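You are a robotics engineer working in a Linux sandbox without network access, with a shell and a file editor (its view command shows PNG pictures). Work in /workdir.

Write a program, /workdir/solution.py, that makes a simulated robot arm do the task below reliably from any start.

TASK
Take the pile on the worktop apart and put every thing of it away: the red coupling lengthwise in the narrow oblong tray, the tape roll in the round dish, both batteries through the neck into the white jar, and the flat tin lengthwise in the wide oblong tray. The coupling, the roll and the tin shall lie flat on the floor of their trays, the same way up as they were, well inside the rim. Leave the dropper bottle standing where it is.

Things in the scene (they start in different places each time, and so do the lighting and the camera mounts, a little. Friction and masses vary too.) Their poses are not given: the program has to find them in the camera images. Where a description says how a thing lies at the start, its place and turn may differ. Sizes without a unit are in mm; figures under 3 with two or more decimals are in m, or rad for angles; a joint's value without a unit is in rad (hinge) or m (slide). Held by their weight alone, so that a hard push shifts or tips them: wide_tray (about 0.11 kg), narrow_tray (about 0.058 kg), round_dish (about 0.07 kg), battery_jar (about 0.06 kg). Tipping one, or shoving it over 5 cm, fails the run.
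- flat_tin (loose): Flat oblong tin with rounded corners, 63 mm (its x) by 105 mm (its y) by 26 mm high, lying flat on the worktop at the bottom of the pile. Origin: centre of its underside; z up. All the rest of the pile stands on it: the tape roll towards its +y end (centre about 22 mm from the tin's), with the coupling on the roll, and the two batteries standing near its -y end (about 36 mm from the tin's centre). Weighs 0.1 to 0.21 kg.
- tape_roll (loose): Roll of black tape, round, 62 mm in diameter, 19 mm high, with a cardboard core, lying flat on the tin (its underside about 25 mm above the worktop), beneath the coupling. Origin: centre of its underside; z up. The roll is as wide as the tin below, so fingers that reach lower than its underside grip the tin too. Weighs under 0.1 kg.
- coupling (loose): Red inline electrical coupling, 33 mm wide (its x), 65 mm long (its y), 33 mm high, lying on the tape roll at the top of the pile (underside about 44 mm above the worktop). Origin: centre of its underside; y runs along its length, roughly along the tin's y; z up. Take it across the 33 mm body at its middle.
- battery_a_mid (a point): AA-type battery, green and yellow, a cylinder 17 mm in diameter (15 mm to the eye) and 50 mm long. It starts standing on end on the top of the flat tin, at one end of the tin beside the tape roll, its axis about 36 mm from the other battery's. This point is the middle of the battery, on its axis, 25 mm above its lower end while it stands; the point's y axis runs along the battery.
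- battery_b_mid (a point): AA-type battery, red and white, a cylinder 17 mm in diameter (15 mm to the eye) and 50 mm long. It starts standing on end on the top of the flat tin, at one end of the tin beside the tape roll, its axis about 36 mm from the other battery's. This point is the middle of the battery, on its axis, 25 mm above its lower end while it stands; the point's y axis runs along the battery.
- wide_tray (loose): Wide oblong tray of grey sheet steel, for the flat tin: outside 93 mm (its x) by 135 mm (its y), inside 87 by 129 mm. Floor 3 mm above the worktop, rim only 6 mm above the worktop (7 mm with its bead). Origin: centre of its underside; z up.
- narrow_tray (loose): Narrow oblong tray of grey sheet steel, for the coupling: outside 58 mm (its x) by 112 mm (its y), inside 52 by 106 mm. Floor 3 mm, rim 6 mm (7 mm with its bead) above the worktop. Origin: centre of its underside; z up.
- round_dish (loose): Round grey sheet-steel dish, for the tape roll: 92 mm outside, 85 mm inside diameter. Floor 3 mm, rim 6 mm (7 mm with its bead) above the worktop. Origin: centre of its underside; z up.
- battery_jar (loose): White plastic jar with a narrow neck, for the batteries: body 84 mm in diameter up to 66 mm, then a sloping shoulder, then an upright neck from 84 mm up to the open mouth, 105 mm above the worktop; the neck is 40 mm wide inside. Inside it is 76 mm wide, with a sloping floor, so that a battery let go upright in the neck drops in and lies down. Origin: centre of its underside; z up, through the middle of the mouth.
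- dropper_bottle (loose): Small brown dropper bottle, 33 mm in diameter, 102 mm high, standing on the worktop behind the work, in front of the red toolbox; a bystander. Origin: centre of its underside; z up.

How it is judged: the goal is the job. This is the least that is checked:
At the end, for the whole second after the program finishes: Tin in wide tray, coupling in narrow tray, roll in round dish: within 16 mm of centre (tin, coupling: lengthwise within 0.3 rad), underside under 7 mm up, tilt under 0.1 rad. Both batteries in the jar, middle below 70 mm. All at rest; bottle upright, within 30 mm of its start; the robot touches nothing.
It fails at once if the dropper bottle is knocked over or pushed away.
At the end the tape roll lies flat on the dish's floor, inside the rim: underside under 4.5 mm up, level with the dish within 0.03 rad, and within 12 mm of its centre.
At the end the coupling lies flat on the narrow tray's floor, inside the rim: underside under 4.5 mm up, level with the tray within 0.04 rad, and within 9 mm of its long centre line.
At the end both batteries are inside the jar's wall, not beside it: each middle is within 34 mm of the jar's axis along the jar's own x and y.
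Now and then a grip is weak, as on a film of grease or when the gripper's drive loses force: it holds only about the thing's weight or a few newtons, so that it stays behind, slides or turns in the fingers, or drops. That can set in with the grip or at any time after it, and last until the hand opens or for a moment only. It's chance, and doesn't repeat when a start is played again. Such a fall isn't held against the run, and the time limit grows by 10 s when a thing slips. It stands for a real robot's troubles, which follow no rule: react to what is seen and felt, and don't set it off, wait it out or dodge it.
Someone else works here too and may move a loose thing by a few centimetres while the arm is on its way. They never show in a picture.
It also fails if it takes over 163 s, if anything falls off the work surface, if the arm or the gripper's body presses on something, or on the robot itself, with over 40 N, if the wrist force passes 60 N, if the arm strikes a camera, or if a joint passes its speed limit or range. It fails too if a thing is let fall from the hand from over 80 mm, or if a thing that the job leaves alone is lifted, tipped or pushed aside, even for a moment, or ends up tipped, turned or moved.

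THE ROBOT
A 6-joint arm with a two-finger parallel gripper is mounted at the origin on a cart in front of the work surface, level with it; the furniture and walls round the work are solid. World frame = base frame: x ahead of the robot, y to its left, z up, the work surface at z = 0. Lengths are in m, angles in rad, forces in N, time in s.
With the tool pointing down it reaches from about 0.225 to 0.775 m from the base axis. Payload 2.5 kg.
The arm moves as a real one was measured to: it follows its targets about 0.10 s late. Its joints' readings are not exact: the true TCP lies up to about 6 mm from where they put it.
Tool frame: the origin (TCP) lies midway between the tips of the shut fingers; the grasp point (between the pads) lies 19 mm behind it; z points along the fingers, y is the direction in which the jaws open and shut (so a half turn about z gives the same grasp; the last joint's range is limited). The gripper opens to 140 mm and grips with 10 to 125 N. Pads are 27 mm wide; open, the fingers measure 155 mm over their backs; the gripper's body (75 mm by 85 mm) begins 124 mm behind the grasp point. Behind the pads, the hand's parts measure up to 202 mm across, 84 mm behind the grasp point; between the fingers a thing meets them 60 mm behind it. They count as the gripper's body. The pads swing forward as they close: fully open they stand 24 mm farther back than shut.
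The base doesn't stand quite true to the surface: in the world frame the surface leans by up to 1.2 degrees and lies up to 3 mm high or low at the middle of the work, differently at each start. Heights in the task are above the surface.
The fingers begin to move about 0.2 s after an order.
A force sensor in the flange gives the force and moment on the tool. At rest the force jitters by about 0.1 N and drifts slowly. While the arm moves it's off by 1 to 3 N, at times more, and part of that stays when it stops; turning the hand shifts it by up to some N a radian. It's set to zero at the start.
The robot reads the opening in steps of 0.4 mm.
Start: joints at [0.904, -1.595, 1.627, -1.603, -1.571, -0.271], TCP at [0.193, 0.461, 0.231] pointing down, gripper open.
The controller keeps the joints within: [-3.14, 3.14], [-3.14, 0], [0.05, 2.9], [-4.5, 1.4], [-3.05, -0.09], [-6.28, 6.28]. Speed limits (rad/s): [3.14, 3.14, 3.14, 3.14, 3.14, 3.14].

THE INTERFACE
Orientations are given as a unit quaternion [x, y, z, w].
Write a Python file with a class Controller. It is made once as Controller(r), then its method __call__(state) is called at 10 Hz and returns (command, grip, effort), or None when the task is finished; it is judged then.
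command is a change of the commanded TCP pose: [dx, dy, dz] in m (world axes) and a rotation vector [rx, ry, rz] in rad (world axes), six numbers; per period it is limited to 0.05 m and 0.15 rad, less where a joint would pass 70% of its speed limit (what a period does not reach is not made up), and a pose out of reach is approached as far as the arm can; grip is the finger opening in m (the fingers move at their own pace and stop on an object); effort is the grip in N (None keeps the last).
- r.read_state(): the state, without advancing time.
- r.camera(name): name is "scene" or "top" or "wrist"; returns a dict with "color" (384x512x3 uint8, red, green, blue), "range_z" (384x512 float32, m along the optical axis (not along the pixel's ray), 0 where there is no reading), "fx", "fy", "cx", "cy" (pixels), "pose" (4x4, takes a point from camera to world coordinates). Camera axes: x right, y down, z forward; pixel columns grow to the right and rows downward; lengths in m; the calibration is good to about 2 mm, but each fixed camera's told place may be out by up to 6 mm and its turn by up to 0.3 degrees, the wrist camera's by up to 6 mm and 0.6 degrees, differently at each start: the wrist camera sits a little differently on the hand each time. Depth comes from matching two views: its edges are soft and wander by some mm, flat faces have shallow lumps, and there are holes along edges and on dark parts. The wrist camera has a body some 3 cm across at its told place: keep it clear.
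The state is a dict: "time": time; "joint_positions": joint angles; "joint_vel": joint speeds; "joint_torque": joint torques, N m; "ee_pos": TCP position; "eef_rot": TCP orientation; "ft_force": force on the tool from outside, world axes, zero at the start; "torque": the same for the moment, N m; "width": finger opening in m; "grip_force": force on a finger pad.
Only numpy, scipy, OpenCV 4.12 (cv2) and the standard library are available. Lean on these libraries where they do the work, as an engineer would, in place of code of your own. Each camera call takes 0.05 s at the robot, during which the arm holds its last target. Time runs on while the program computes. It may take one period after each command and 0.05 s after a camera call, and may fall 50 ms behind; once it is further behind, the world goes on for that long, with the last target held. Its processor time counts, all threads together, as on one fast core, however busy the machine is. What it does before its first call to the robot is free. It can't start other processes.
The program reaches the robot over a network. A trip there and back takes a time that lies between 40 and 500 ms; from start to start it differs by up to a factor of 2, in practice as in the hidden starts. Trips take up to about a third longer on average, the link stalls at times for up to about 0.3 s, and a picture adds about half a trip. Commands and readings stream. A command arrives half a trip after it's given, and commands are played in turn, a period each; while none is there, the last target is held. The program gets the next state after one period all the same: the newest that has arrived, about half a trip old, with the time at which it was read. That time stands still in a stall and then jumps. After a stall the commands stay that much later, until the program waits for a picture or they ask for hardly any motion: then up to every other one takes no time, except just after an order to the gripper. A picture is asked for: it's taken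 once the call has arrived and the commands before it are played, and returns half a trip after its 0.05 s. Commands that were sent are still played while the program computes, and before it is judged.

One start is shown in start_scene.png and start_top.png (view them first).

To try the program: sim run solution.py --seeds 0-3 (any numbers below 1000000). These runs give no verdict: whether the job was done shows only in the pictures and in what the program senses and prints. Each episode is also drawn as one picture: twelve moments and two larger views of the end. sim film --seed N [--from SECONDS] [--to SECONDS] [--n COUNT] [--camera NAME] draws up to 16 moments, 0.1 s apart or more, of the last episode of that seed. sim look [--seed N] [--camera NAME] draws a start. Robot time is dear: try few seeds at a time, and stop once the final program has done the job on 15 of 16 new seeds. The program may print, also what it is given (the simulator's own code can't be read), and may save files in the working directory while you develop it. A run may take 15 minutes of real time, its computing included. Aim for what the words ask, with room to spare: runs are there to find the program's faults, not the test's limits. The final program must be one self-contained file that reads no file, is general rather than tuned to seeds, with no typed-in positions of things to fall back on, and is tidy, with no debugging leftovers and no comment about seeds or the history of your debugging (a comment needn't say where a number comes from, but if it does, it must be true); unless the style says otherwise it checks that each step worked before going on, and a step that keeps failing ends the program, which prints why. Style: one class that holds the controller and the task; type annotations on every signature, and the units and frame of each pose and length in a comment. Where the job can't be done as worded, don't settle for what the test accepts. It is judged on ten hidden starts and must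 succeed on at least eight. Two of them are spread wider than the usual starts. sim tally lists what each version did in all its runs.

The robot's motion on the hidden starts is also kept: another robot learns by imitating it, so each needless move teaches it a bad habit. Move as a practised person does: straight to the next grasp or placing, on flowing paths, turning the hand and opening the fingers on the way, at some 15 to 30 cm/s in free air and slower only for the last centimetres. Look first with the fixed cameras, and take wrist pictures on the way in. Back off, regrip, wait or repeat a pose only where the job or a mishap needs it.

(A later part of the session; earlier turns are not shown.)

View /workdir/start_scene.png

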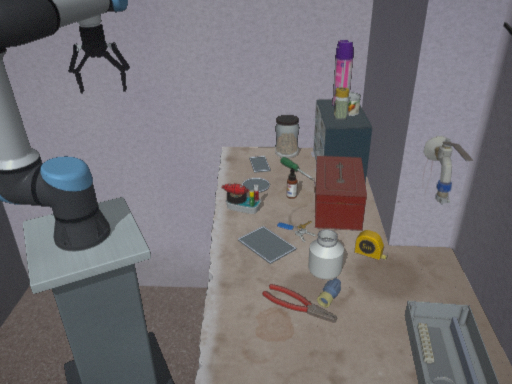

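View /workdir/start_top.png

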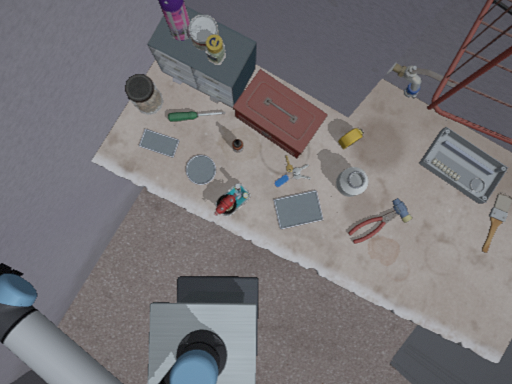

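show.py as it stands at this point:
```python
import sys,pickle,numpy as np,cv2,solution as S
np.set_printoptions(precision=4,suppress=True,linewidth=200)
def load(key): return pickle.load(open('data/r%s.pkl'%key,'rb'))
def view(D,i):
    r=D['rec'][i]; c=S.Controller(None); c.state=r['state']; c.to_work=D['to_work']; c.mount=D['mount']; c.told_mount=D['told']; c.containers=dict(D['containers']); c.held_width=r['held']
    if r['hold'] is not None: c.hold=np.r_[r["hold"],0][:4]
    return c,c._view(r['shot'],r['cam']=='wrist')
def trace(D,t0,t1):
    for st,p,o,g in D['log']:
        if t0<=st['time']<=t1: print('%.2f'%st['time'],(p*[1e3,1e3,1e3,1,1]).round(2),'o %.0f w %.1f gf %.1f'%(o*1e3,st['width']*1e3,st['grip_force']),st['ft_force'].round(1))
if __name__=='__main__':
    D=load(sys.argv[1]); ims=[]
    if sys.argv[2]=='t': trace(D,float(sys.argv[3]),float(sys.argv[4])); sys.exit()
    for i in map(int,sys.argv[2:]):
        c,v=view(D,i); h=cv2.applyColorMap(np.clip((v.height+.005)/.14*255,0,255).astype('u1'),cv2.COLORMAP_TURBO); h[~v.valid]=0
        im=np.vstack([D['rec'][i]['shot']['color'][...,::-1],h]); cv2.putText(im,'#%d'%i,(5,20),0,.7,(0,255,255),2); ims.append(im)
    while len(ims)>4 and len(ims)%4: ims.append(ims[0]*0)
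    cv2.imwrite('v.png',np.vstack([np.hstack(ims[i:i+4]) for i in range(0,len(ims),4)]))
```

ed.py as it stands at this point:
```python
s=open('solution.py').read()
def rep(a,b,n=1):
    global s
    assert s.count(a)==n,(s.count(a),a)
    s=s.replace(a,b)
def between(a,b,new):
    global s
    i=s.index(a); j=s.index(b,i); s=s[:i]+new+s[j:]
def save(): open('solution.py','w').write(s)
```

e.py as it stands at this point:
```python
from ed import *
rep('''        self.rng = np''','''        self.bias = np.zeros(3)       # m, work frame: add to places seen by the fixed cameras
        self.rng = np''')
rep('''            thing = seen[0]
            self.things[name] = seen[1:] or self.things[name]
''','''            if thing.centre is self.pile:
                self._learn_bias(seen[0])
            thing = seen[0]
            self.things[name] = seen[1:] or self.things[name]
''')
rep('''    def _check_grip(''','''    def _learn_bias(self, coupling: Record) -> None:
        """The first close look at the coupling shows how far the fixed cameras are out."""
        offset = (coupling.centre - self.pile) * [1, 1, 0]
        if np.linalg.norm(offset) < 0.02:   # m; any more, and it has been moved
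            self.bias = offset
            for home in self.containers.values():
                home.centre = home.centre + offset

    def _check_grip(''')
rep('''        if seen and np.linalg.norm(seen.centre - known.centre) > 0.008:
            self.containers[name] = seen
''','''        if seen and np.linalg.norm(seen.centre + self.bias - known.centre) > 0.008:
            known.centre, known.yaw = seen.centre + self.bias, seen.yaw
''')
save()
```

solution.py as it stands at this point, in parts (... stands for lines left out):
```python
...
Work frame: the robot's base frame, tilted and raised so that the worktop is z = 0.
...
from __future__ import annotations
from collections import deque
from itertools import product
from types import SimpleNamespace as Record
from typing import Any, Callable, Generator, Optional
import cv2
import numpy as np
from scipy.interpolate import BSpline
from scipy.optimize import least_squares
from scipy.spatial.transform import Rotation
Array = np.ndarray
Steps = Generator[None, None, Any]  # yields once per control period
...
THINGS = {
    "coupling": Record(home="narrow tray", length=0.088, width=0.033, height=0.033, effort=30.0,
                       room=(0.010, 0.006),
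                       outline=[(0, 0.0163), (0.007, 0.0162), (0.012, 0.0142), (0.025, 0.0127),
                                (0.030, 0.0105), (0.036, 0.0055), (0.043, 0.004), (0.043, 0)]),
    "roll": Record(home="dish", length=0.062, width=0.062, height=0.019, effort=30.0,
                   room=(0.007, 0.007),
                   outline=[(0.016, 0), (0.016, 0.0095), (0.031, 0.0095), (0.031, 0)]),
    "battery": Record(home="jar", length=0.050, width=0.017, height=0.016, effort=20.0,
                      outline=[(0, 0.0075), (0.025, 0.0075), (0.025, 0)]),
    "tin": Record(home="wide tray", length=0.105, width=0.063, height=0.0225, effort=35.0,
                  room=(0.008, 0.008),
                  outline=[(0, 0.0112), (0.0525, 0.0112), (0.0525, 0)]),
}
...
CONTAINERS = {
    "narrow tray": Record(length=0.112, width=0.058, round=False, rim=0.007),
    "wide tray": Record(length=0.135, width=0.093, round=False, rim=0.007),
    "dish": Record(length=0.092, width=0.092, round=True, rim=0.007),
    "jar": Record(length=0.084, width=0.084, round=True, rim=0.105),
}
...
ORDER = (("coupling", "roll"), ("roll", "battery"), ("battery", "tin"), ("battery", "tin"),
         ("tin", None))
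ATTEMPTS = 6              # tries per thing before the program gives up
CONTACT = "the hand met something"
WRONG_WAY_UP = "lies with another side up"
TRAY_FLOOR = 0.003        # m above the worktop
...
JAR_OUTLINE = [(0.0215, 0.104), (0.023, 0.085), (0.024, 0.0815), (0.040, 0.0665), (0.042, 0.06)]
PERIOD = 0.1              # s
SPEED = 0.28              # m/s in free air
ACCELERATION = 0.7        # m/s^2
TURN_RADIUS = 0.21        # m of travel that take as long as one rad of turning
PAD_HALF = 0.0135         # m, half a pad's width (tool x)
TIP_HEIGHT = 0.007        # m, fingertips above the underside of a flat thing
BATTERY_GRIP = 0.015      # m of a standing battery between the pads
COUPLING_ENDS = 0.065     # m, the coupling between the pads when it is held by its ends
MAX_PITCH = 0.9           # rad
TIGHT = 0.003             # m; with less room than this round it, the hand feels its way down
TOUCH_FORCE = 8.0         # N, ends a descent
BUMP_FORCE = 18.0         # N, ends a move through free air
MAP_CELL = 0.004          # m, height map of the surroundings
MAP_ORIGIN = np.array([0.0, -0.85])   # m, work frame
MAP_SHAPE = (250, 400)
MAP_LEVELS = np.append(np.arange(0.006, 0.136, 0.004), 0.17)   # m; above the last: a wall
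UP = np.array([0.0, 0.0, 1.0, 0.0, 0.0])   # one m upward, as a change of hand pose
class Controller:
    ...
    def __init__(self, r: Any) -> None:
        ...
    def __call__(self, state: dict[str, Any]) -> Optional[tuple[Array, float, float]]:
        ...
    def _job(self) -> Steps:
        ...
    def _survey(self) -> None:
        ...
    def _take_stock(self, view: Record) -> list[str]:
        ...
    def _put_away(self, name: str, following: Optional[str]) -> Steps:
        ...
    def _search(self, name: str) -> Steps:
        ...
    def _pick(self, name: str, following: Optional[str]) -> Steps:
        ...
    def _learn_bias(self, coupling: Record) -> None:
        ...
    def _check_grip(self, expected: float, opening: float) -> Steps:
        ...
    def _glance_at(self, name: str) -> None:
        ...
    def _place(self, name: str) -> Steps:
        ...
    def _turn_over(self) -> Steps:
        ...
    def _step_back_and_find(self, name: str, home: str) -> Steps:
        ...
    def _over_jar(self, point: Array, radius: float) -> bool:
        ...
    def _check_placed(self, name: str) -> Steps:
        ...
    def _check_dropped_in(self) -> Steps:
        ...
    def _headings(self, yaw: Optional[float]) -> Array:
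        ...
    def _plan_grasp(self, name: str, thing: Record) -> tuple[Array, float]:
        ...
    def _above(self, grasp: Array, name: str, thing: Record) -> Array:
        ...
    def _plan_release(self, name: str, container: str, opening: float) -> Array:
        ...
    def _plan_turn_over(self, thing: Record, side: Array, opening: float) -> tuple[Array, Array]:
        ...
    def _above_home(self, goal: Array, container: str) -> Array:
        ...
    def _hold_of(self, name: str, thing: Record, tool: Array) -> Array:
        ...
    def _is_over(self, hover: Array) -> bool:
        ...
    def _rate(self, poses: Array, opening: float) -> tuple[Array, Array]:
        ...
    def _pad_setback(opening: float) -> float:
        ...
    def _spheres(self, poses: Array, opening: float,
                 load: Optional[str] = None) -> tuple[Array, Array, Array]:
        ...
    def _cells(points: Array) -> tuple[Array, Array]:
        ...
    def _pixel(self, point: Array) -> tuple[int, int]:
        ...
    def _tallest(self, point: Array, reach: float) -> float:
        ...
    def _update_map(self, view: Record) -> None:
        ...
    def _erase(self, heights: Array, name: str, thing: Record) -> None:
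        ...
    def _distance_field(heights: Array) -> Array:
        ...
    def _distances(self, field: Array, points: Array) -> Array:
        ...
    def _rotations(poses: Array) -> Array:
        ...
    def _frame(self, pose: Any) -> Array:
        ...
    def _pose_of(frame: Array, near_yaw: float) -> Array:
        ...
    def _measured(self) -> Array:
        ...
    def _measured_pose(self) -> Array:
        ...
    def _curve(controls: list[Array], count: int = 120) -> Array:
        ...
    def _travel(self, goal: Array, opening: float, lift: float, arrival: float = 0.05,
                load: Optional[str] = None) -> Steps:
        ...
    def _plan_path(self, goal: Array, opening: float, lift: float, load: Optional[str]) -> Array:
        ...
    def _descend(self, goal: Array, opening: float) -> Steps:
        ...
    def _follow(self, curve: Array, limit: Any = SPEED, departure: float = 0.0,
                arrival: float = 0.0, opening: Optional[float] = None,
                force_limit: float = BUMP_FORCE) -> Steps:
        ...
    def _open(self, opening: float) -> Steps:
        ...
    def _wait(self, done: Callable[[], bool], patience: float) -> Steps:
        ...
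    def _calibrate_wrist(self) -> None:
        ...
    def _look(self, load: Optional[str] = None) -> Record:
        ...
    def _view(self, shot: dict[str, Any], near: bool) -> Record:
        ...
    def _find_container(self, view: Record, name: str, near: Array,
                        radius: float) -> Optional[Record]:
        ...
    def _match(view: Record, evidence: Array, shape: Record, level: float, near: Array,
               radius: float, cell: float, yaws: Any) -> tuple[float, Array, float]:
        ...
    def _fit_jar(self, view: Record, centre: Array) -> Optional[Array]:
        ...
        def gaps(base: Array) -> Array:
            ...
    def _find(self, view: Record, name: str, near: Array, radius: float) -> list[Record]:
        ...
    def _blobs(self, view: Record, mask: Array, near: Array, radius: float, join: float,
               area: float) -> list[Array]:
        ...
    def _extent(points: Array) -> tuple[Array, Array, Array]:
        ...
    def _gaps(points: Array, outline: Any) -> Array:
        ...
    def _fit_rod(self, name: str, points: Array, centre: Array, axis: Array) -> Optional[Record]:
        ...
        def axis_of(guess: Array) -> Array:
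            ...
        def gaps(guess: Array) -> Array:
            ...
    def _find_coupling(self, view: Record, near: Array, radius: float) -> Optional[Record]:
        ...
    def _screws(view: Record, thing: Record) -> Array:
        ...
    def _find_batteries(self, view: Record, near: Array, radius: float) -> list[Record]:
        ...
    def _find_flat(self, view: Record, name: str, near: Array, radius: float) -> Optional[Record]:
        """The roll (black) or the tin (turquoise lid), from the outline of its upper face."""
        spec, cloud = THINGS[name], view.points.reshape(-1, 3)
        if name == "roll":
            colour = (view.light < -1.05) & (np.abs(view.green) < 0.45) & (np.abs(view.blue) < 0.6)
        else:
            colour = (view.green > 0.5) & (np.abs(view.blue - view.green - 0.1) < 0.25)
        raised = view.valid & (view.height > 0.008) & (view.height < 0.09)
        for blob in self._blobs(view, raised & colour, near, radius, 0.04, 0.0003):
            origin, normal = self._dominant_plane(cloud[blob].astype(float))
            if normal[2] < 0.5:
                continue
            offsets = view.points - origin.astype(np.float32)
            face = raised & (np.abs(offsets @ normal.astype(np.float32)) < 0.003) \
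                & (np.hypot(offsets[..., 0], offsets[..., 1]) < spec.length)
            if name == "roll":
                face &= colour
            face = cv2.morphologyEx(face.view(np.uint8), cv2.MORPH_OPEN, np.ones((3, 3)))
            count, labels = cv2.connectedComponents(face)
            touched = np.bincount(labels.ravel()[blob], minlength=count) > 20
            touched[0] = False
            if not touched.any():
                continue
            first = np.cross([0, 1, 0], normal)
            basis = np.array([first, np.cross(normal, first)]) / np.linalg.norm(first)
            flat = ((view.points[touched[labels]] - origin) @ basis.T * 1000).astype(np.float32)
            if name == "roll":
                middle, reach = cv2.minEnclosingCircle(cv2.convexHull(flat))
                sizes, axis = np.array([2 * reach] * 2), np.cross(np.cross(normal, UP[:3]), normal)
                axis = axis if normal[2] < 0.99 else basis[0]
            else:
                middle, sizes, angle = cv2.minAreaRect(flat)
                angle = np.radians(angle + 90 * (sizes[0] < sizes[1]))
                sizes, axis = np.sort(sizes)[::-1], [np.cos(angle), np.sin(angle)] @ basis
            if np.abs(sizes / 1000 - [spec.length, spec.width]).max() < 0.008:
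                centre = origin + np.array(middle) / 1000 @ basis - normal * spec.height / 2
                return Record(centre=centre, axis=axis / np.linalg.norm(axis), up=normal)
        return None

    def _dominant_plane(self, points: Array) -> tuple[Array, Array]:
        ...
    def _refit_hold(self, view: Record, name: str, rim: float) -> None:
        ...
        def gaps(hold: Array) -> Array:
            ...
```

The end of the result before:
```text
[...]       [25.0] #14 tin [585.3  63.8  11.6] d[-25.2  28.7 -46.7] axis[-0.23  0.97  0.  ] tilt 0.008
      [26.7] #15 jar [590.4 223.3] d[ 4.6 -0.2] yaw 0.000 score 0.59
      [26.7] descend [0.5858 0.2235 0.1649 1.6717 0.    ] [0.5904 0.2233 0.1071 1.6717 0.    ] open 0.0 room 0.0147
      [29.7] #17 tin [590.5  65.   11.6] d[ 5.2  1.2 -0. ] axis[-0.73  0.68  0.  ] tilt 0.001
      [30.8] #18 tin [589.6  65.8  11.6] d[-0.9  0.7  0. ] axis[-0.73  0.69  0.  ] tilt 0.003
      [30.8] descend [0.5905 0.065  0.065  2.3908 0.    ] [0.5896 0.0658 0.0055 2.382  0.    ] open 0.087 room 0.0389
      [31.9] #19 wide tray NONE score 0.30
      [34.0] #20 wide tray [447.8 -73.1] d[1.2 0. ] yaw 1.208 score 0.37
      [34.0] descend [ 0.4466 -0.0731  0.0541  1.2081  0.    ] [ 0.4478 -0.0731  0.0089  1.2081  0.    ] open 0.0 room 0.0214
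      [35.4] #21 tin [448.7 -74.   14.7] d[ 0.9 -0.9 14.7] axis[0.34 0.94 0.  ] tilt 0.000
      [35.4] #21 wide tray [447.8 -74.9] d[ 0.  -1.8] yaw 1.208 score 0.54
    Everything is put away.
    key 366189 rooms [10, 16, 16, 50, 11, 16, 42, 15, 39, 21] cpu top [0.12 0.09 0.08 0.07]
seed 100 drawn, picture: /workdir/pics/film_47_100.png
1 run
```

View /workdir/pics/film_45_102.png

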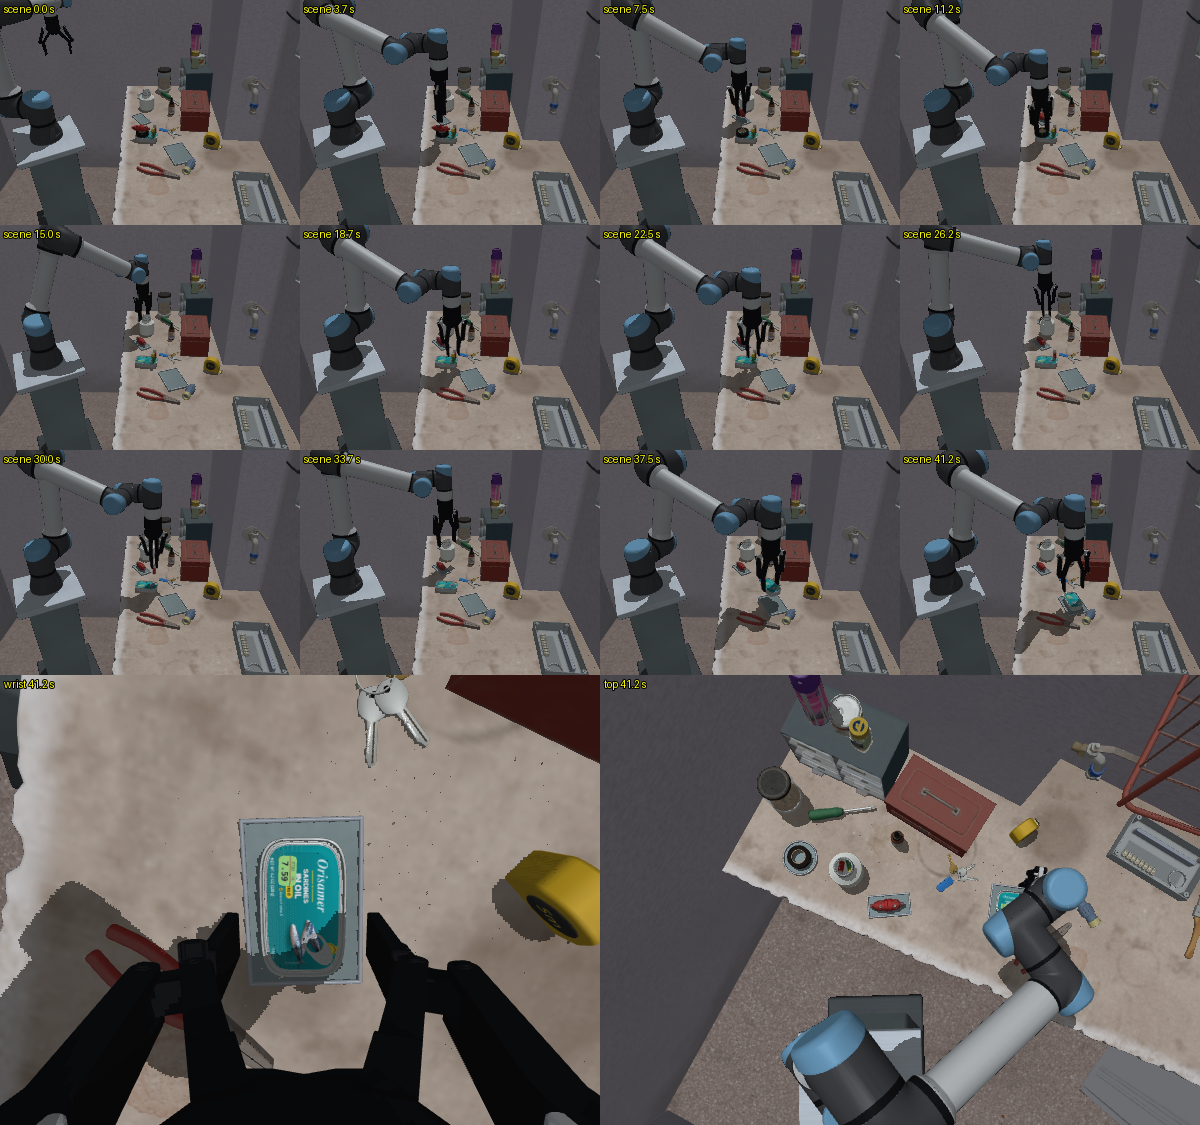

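```bash
cd /workdir && cat > off14.py <<'E'
from show import *
import glob
mar=cv2.minAreaRect; last=[0]
def m(f):
    r=mar(f); last[0]=(cv2.contourArea(cv2.convexHull(f))/(r[1][0]*r[1][1]),np.sort(r[1])); return r
cv2.minAreaRect=m
for key in [f[6:12] for f in sorted(glob.glob('data/r*.pkl'))]:
    D=load(key); c0,v=view(D,1); c0._update_map(v); fur=np.where(c0.heights>.115,c0.heights,0); J=[];T=[]
    jar=D['containers']['jar'].centre
    for i,r in enumerate(D['rec']):
        if r['cam']!='wrist' or i==0: continue
        c,v=view(D,i); c.furniture=fur
        if np.linalg.norm(v.tool[:2,3]-jar[:2])<.03:
            j=c._find_container(v,'jar',jar,.03); J.append('#%d%s%s'%(i,'h' if r['held'] else '',None if j is None else ((j.centre-jar)[:2]*1e3).round(1)))
        if not r['held']:
            for t in c._find(v,'tin',jar,1): T.append('%.2f(%.2f %s)'%(np.arctan2(t.axis[1],t.axis[0])%np.pi,last[0][0],last[0][1].round().astype(int)))
    print(key,*J); print('    ',*T)
E
python3 off14.py
```

```text
330107 #14[-1.4  1.5] #17h[-0.5 -1.9] #18None #24h[-0.  0.] #25[1.2 0. ]
     0.59(0.84 [ 62 102]) 0.55(0.90 [ 61 103]) 0.58(0.90 [ 61 103]) 0.58(0.91 [ 61 103]) 0.60(0.91 [ 61 103]) 0.59(0.92 [ 61 104]) 1.21(0.94 [ 60 104])
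344961
    
345858
    
349025 #17h[-0.9 -0.7] #18[ 1.2 -1. ] #19[ 0.6 -0.6] #20[-0.1 -1.2] #21[-0.1 -1.1] #26h[ 0.1 -0.1] #27[ 1.1 -0.4]
     1.41(0.89 [ 61 103]) 1.43(0.90 [ 61 101]) 1.42(0.92 [ 62 106]) 1.43(0.92 [ 60 106]) 1.38(0.92 [ 62 105]) 1.41(0.93 [ 61 104]) 1.17(0.92 [ 61 104])
356065 #9h[-2.6  1.1] #10[ 0.3 -0.4] #12h[0.4 0.7] #13[ 0.8 -0.4]
     2.50(0.89 [ 61 103]) 2.50(0.89 [ 61 102]) 2.49(0.93 [ 61 102]) 1.67(0.93 [ 61 103])
357332 #12h[-2.3  0. ] #13[1.4 2. ] #15[1.6 1.1] #21h[0. 0.] #22[1.3 1.9]
     1.70(0.87 [ 63 102]) 1.69(0.91 [ 57 104]) 1.66(0.81 [ 60 105]) 1.71(0.92 [ 60 105]) 1.68(0.90 [ 59 105]) 1.71(0.90 [ 60 104]) 1.71(0.92 [ 62 103])
359231 #12h[-4.6  1.9] #13[0.5 0.2] #16h[ 0. -0.] #17[0.7 0.6]
     1.79(0.89 [ 61 102]) 1.75(0.90 [ 62 103]) 1.76(0.93 [ 61 103]) 1.41(0.93 [ 61 104]) 1.40(0.92 [ 62 103]) 1.40(0.93 [ 61 104]) 1.40(0.93 [ 61 103]) 1.41(0.92 [ 62 104]) 1.39(0.93 [ 61 103]) 1.46(0.92 [ 62 104]) 1.44(0.92 [ 62 103]) 1.38(0.94 [ 61 103])
360443 #15h[-1.7 -0.3] #16[-0.  -1.5] #19h[-0.1  0. ] #20[ 1.1 -0.7] #21[ 1.2 -0.7]
     1.91(0.68 [57 99]) 2.69(0.92 [ 61 103]) 2.69(0.87 [ 61 103]) 2.71(0.91 [ 62 103]) 2.70(0.93 [ 61 103]) 1.48(0.93 [ 60 103])
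363465 #9h[-4.2  0.8] #10[-0.5 -0.1] #12h[-0.7 -0.9] #13[0.8 0.3]
     1.33(0.86 [ 62 102]) 1.34(0.91 [ 61 103]) 1.34(0.93 [ 61 103]) 1.24(0.92 [ 62 104])
366189 #12h[-4.6  0.2] #13[-0.1  0.1] #15h[0. 0.] #16[ 1.  -0.1]
     2.38(0.93 [ 61 102]) 1.81(0.77 [ 56 104]) 2.39(0.92 [ 61 104]) 2.38(0.93 [ 62 103]) 1.22(0.91 [ 62 104])
367226 #12h[-4.4 -0.3] #13[-0.4  0.2] #16h[ 0. -0.] #17[1.2 1.1]
     0.98(0.89 [ 61 103]) 0.97(0.89 [ 61 102]) 0.98(0.92 [ 62 103]) 1.83(0.93 [ 61 104])
370642 #13h[-1.8 -0.8] #14[-0.   0.8] #17h[-0. -0.] #18[0.2 1.1]
     0.57(0.89 [ 61 103]) 0.56(0.89 [ 61 103]) 0.57(0.93 [ 61 103]) 1.39(0.92 [ 62 104])
373338 #15[ 8.3 -0.7]
     1.94(0.89 [ 61 103]) 1.95(0.91 [ 61 102]) 1.93(0.90 [ 61 102]) 1.94(0.88 [ 62 103]) 1.94(0.88 [ 61 103])
375016 #12h[-1.8 -0.7] #13[ 0.1 -0.1] #16h[ 0. -0.] #17[ 0.6 -0.1]
     0.18(0.82 [ 62 102]) 0.19(0.91 [ 61 103]) 0.18(0.92 [ 62 104]) 1.87(0.93 [ 61 104])
386397 #15h[-4.4  0.3] #16[0.5 0.6] #19h[ 0. -0.] #20[1.1 0.8]
     2.11(0.89 [ 61 103]) 2.12(0.89 [ 62 102]) 2.11(0.93 [ 61 104]) 1.45(0.92 [ 62 104])
390340 #14h[-1.9 -0.7] #15[2.  1.2] #16[1.8 1.3] #19h[ 0.  -0.1] #20[1.6 0.8]
     2.57(0.88 [ 61 103]) 2.59(0.89 [ 61 103]) 2.58(0.70 [ 61 103]) 2.58(0.69 [ 62 102]) 2.58(0.89 [ 66 102]) 2.57(0.93 [ 61 104]) 1.31(0.92 [ 61 105])
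398432
    
400329 #12h[-3.7 -0. ] #13[-0.4  0.5] #16h[ 0. -0.] #17[0.4 0.5]
     0.50(0.82 [ 61 103]) 0.49(0.90 [ 61 103]) 0.50(0.92 [ 61 104]) 1.25(0.93 [ 61 104])
```

```bash
cd /workdir && cat > e.py <<'E'
from ed import *
rep('''                middle, sizes, angle = cv2.minAreaRect(flat)
''','''                middle, sizes, angle = cv2.minAreaRect(flat)
                if cv2.contourArea(cv2.convexHull(flat)) < 0.8 * np.prod(sizes):   # much is hidden
                    continue
''')
save()
E
python3 e.py; awk 'length>100' solution.py; sim run solution.py --seeds 104-107
```

```text
seed 104: ran (43.16 s, 0.88 s of it while the program computed)
  peaks (forces smoothed over 0.04 s; joint_speed as a share of its limit): {'wrist_N': 41.09, 'joint_speed': 0.39}
  printed:
    33.0 s, tin: moved in the fingers, allowing for it
    33.7 s, tin: moved in the fingers, allowing for it
    35.1 s, tin: lies badly (14 mm off, 0.01 rad askew, 0.00 rad tilt, 0 mm up)
    38.5 s: the hand met something, rising to look
    40.3 s: the hand met something, rising to look
    41.2 s: the hand met something, rising to look
    Stopped: the hand keeps meeting something on its way
seed 105: stopped at 7.46 s: the force at the wrist passed 60 N (7.46 s, 0.16 s of it while the program computed)
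  peaks (forces smoothed over 0.04 s; joint_speed as a share of its limit): {'wrist_N': 64.41, 'joint_speed': 0.32}; upsets: ['wide_tray was moved 29 mm at 2.3 s']
  printed:
    7.4 s: the hand met something, rising to look
seed 106: ran (34.31 s, 0.61 s of it while the program computed)
  peaks (forces smoothed over 0.04 s; joint_speed as a share of its limit): {'wrist_N': 7.33, 'joint_speed': 0.42}
  printed:
    6.4 s, coupling: moved in the fingers, allowing for it
    Everything is put away.
seed 107: ran (37.5 s, 0.71 s of it while the program computed)
  peaks (forces smoothed over 0.04 s; joint_speed as a share of its limit): {'wrist_N': 6.31, 'joint_speed': 0.42}
  printed:
    Everything is put away.
seed 104 drawn, picture: /workdir/pics/film_51_104.png
seed 105 drawn, picture: /workdir/pics/film_51_105.png
seed 106 drawn, picture: /workdir/pics/film_51_106.png
seed 107 drawn, picture: /workdir/pics/film_51_107.png
4 run
```

View /workdir/pics/film_51_104.png

View /workdir/pics/film_51_105.png

```bash
cd /workdir && sim film --seed 104 --from 30 --to 39 --n 16 --camera wrist; sim film --seed 105 --from 5.5 --to 7.5 --n 12 --camera wrist
```

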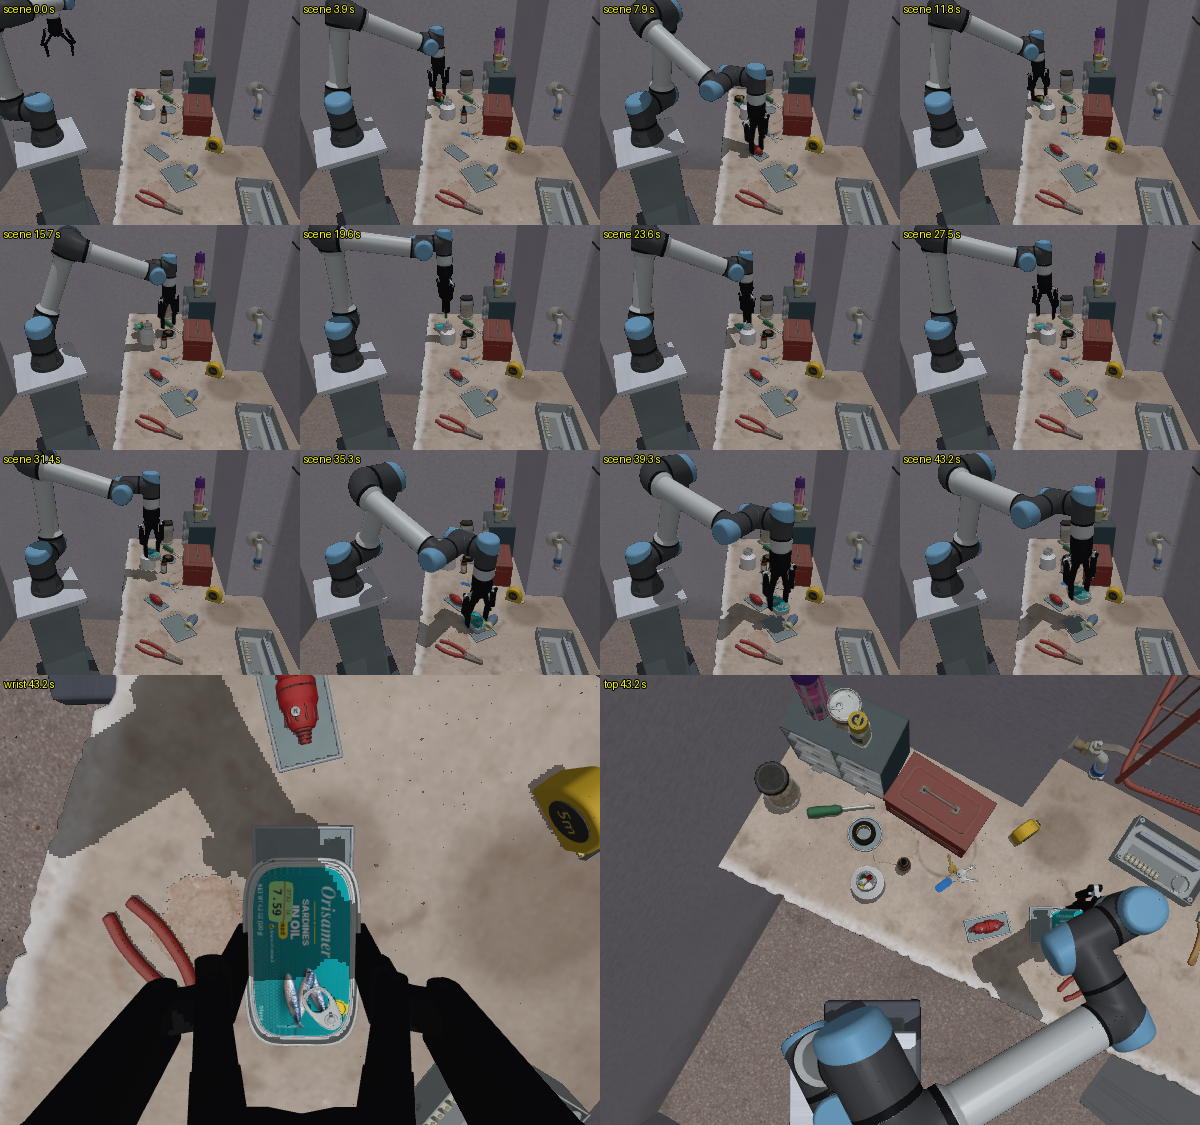

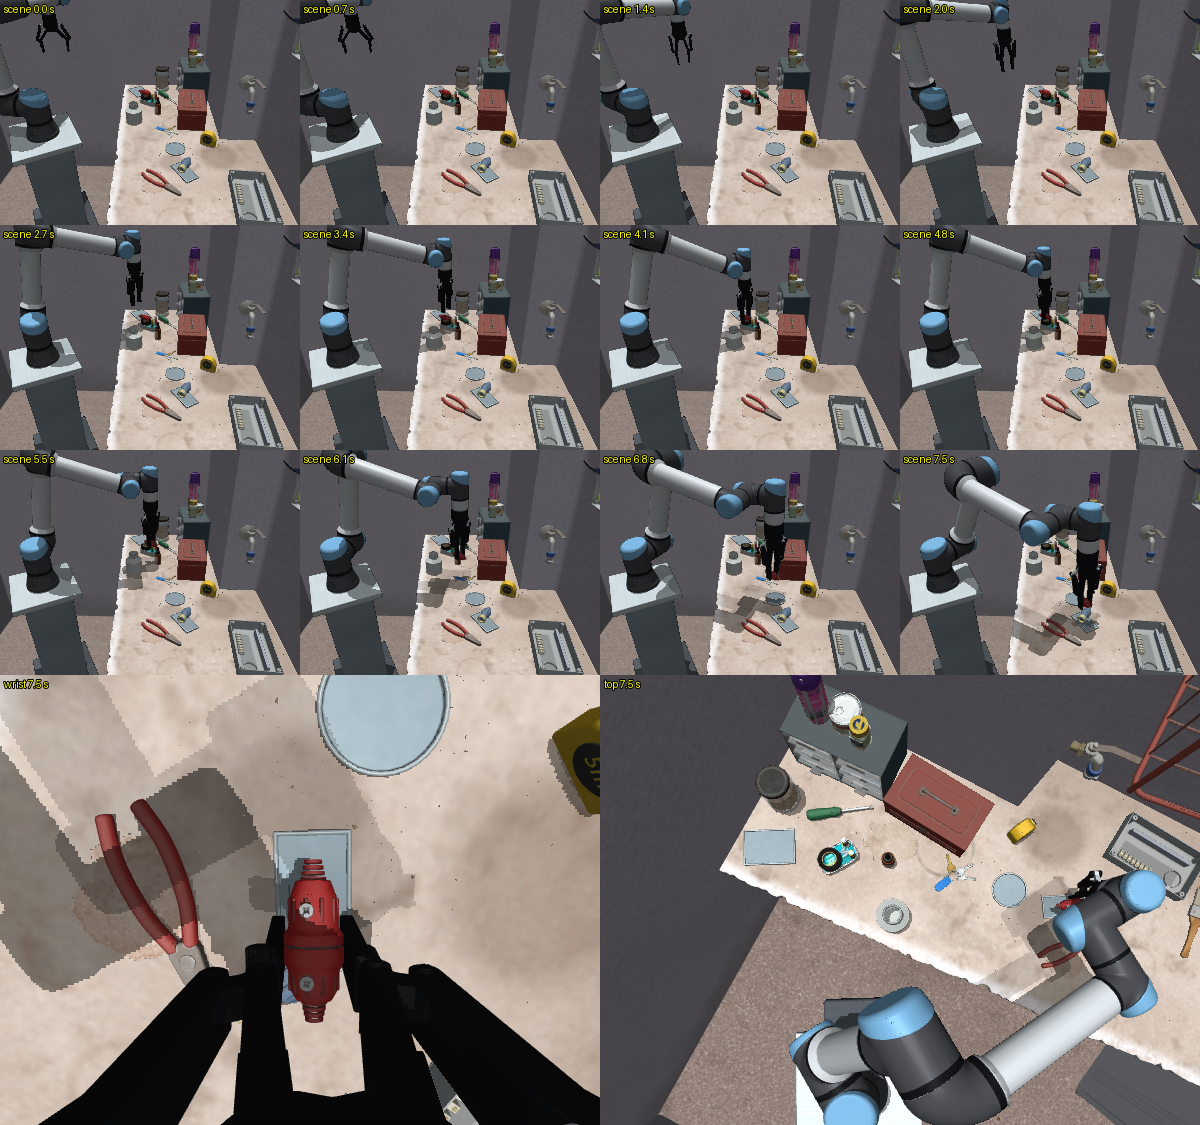

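```text
picture: /workdir/pics/part_5_104.png
picture: /workdir/pics/part_6_105.png
```

View /workdir/pics/part_5_104.png

View /workdir/pics/part_6_105.png

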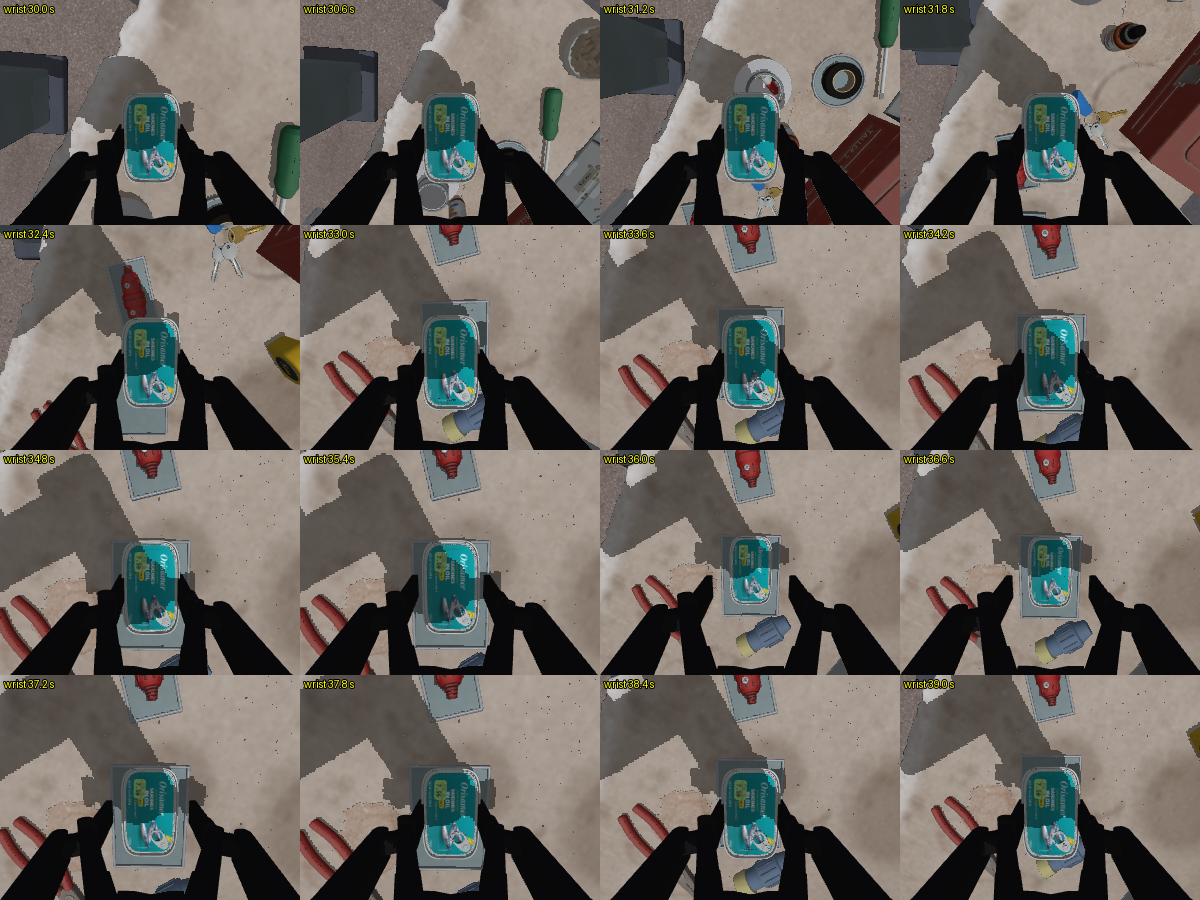

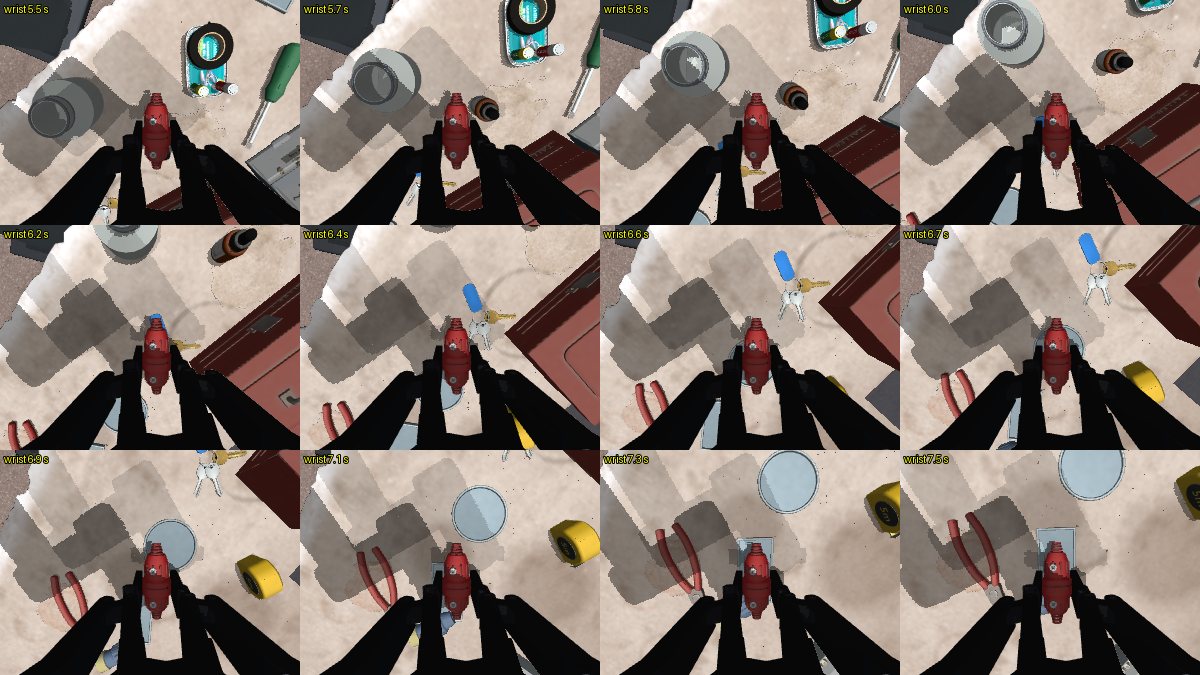

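```bash
cd /workdir && cat > probe.py <<'E'
import pickle,numpy as np
class Controller:
    def __init__(s,r): s.r=r
    def __call__(s,st):
        d={n:s.r.camera(n) for n in ('wrist','top','scene')}; d['state']=s.r.read_state()
        k=int(abs(d['top']['pose'][0,3])*1e6); pickle.dump(d,open('data/p%d.pkl'%k,'wb')); print(k)
E
sim run probe.py --seeds 104-105 | grep -v drawn; cat off1.py; python3 - <<'E'
import pickle
d=pickle.load(open('/workdir/data/g0_404747.pkl','rb')); print(type(d), d.keys() if hasattr(d,'keys') else len(d))
E
```

```text
seed 104: ran (1.72 s)
  peaks (forces smoothed over 0.04 s; joint_speed as a share of its limit): {'wrist_N': 0.02, 'joint_speed': 0.0}
  printed:
    370354
seed 105: ran (1.72 s)
  peaks (forces smoothed over 0.04 s; joint_speed as a share of its limit): {'wrist_N': 0.03, 'joint_speed': 0.0}
  printed:
    381944
2 run
import glob,pickle,time,numpy as np,solution as S
np.set_printoptions(precision=2,suppress=True,linewidth=200)
fs=[(f,pickle.load(open(f,'rb'))) for f in sorted(glob.glob('data/g*'))]
for f in sorted(glob.glob('data/r*')):
    D=pickle.load(open(f,'rb')); fs.append((f,dict(wrist=D['rec'][0]['shot'],top=D['rec'][1]['shot'],st=D['rec'][0]['state'])))
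for f,d in fs:
    class R:
        def camera(s,n): return d[n if n in d else 'top']
        def read_state(s): return d['st']
    c=S.Controller(R()); c.state=d['st']; sc=[]
    def m(*a):
        o=S.Controller._match(*a); sc.append(o[0]); return o
    c._match=m
    try: c._survey()
    except RuntimeError as e: print(e)
    out=[f[5:12],np.sort(sc[1::2])]
    if 'scene' in d:
        top=c.containers; c.containers={}; p=c.pile; c.things['coupling']=[]; sc.clear()
        out+=[c._take_stock(c._view(d['scene'],False)),np.sort(sc[1::2]),{k[:4]:int(1e3*np.linalg.norm(v.centre-top[k].centre)) for k,v in c.containers.items()},[int(1e3*np.linalg.norm(t.centre-p)) for t in c.things['coupling']]]
    print(*out)
<class 'dict'> dict_keys(['st', 'top', 'scene', 'wrist', 'top2'])
```

```bash
cd /workdir && cat > starts.py <<'E'
import glob,pickle,numpy as np,solution as S
np.set_printoptions(precision=3,suppress=True,linewidth=200)
def starts():
    seen=set(); fs=[]
    for f in sorted(glob.glob('data/p*'))+sorted(glob.glob('data/g*'))+sorted(glob.glob('data/r*')):
        d=pickle.load(open(f,'rb'))
        if 'rec' in d: d=dict(wrist=d['rec'][0]['shot'],top=d['rec'][1]['shot'],st=d['rec'][0]['state'])
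        d.setdefault('st',d.get('state')); k=int(abs(d['top']['pose'][0,3])*1e6)
        if k in seen: continue
        seen.add(k)
        class R:
            def camera(s,n,d=d): return d[n if n in d else 'top']
            def read_state(s,d=d): return d['st']
        c=S.Controller(R()); c.state=d['st']; c._survey(); yield k,d,c
E
cat > off15.py <<'E'
from starts import *
import cv2
ims=[]
for k,d,c in starts():
    row=[]
    for cam in ('top','scene'):
        if cam not in d: continue
        v=c._view(d[cam],False); p=v.points[v.valid]; p=p[(np.hypot(p[:,0]-.42,p[:,1]+.6)<.08)&(p[:,2]>.035)&(p[:,2]<.15)]
        row+=[cam,len(p),(np.percentile(p,1,axis=0)*1e3).round(),(np.percentile(p,99,axis=0)*1e3).round()] if len(p) else []
    n=min(c.containers,key=lambda n:c.containers[n].centre[1]); h=c.containers[n]
    print(k,*row,n,(h.centre[:2]*1e3).round(),round(h.yaw,2))
    if len(ims)<12:
        H=c.heights[70:150,30:130]; im=cv2.applyColorMap((np.clip(H/.12,0,1)*255).astype('u1'),cv2.COLORMAP_TURBO); im=cv2.resize(im,None,fx=4,fy=4,interpolation=0)
        for n,h in c.containers.items():
            s=S.CONTAINERS[n]; q=((h.centre[:2]-S.MAP_ORIGIN)/.004-[70,30])*4
            cv2.polylines(im,[cv2.boxPoints(((q[1],q[0]),(s.width*1e3,s.length*1e3),-np.degrees(h.yaw))).astype(int)],True,(255,255,255))
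        cv2.putText(im,str(k),(5,15),0,.5,(255,255,255)); ims.append(im)
cv2.imwrite('v.png',np.vstack([np.hstack(ims[i:i+4]) for i in (0,4,8)]))
E
python3 off15.py; sim look --seed 105 --camera scene
```

View /workdir/v.png

```text
370354 top 185 [ 401. -603.   59.] [ 456. -559.   89.] scene 275 [ 401. -606.   60.] [ 462. -572.   90.] wide tray [ 412. -517.] 1.54
381944 top 158 [ 405. -592.   66.] [ 465. -549.   93.] scene 261 [ 402. -607.   60.] [ 460. -562.   90.] narrow tray [ 460. -540.] 1.6
404747 top 214 [ 398. -596.   57.] [ 458. -553.   92.] scene 300 [ 403. -608.   59.] [ 454. -570.   90.] jar [ 364. -242.] 0.0
390340 top 181 [ 404. -602.   56.] [ 461. -554.   90.] scene 261 [ 406. -603.   59.] [ 459. -567.   90.] dish [ 442. -484.] 0.0
349025 top 174 [ 400. -607.   61.] [ 451. -560.   90.] scene 312 [ 396. -609.   53.] [ 454. -571.   88.] dish [ 326. -400.] 0.0
382802 top 200 [ 404. -607.   64.] [ 462. -559.   93.] scene 259 [ 403. -607.   57.] [ 469. -557.   89.] wide tray [ 550. -424.] 1.68
356065 top 176 [ 407. -602.   62.] [ 462. -565.   90.] scene 299 [ 402. -604.   56.] [ 460. -567.   89.] dish [ 402. -330.] 0.0
400329 top 186 [ 397. -600.   66.] [ 452. -557.   91.] scene 303 [ 395. -606.   53.] [ 457. -570.   89.] jar [ 504. -415.] 0.0
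359231 top 177 [ 404. -608.   68.] [ 459. -560.   93.] scene 291 [ 405. -606.   51.] [ 459. -567.   88.] wide tray [ 449. -489.] 1.4
363465 top 172 [ 406. -599.   69.] [ 470. -560.   91.] scene 255 [ 401. -599.   61.] [ 459. -563.   89.] dish [ 503. -436.] 0.0
386397 top 183 [ 407. -602.   67.] [ 464. -557.   91.] scene 278 [ 406. -605.   63.] [ 457. -569.   91.] wide tray [ 535. -484.] 1.46
370642 top 192 [ 405. -602.   56.] [ 465. -562.   90.] scene 294 [ 403. -607.   52.] [ 457. -560.   91.] dish [ 459. -522.] 0.0
375016 top 172 [ 410. -596.   66.] [ 470. -558.   91.] scene 268 [ 402. -606.   59.] [ 456. -563.   88.] jar [ 457. -411.] 0.0
367226 top 169 [ 402. -599.   68.] [ 462. -560.   92.] scene 298 [ 411. -605.   60.] [ 466. -560.   89.] wide tray [ 548. -439.] 1.8
330107 top 168 [ 406. -599.   64.] [ 463. -553.   88.] narrow tray [ 473. -412.] 1.46
344961 top 174 [ 402. -599.   63.] [ 460. -557.   90.] jar [ 525. -425.] 0.0
345858 top 191 [ 406. -593.   64.] [ 461. -553.   91.] narrow tray [ 555. -411.] 1.74
357332 top 208 [ 405. -602.   64.] [ 464. -554.   90.] narrow tray [ 420. -440.] 1.43
360443 top 179 [ 399. -605.   65.] [ 460. -564.   93.] narrow tray [ 540. -424.] 1.86
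366189 top 162 [ 405. -611.   70.] [ 460. -570.   92.] narrow tray [ 520. -465.] 1.9
373338 top 209 [ 400. -603.   65.] [ 458. -555.   93.] narrow tray [ 497. -479.] 1.66
398432 top 183 [ 406. -601.   64.] [ 463. -560.   92.] wide tray [ 525. -484.] 1.37
picture: /workdir/pics/look_2.png
```

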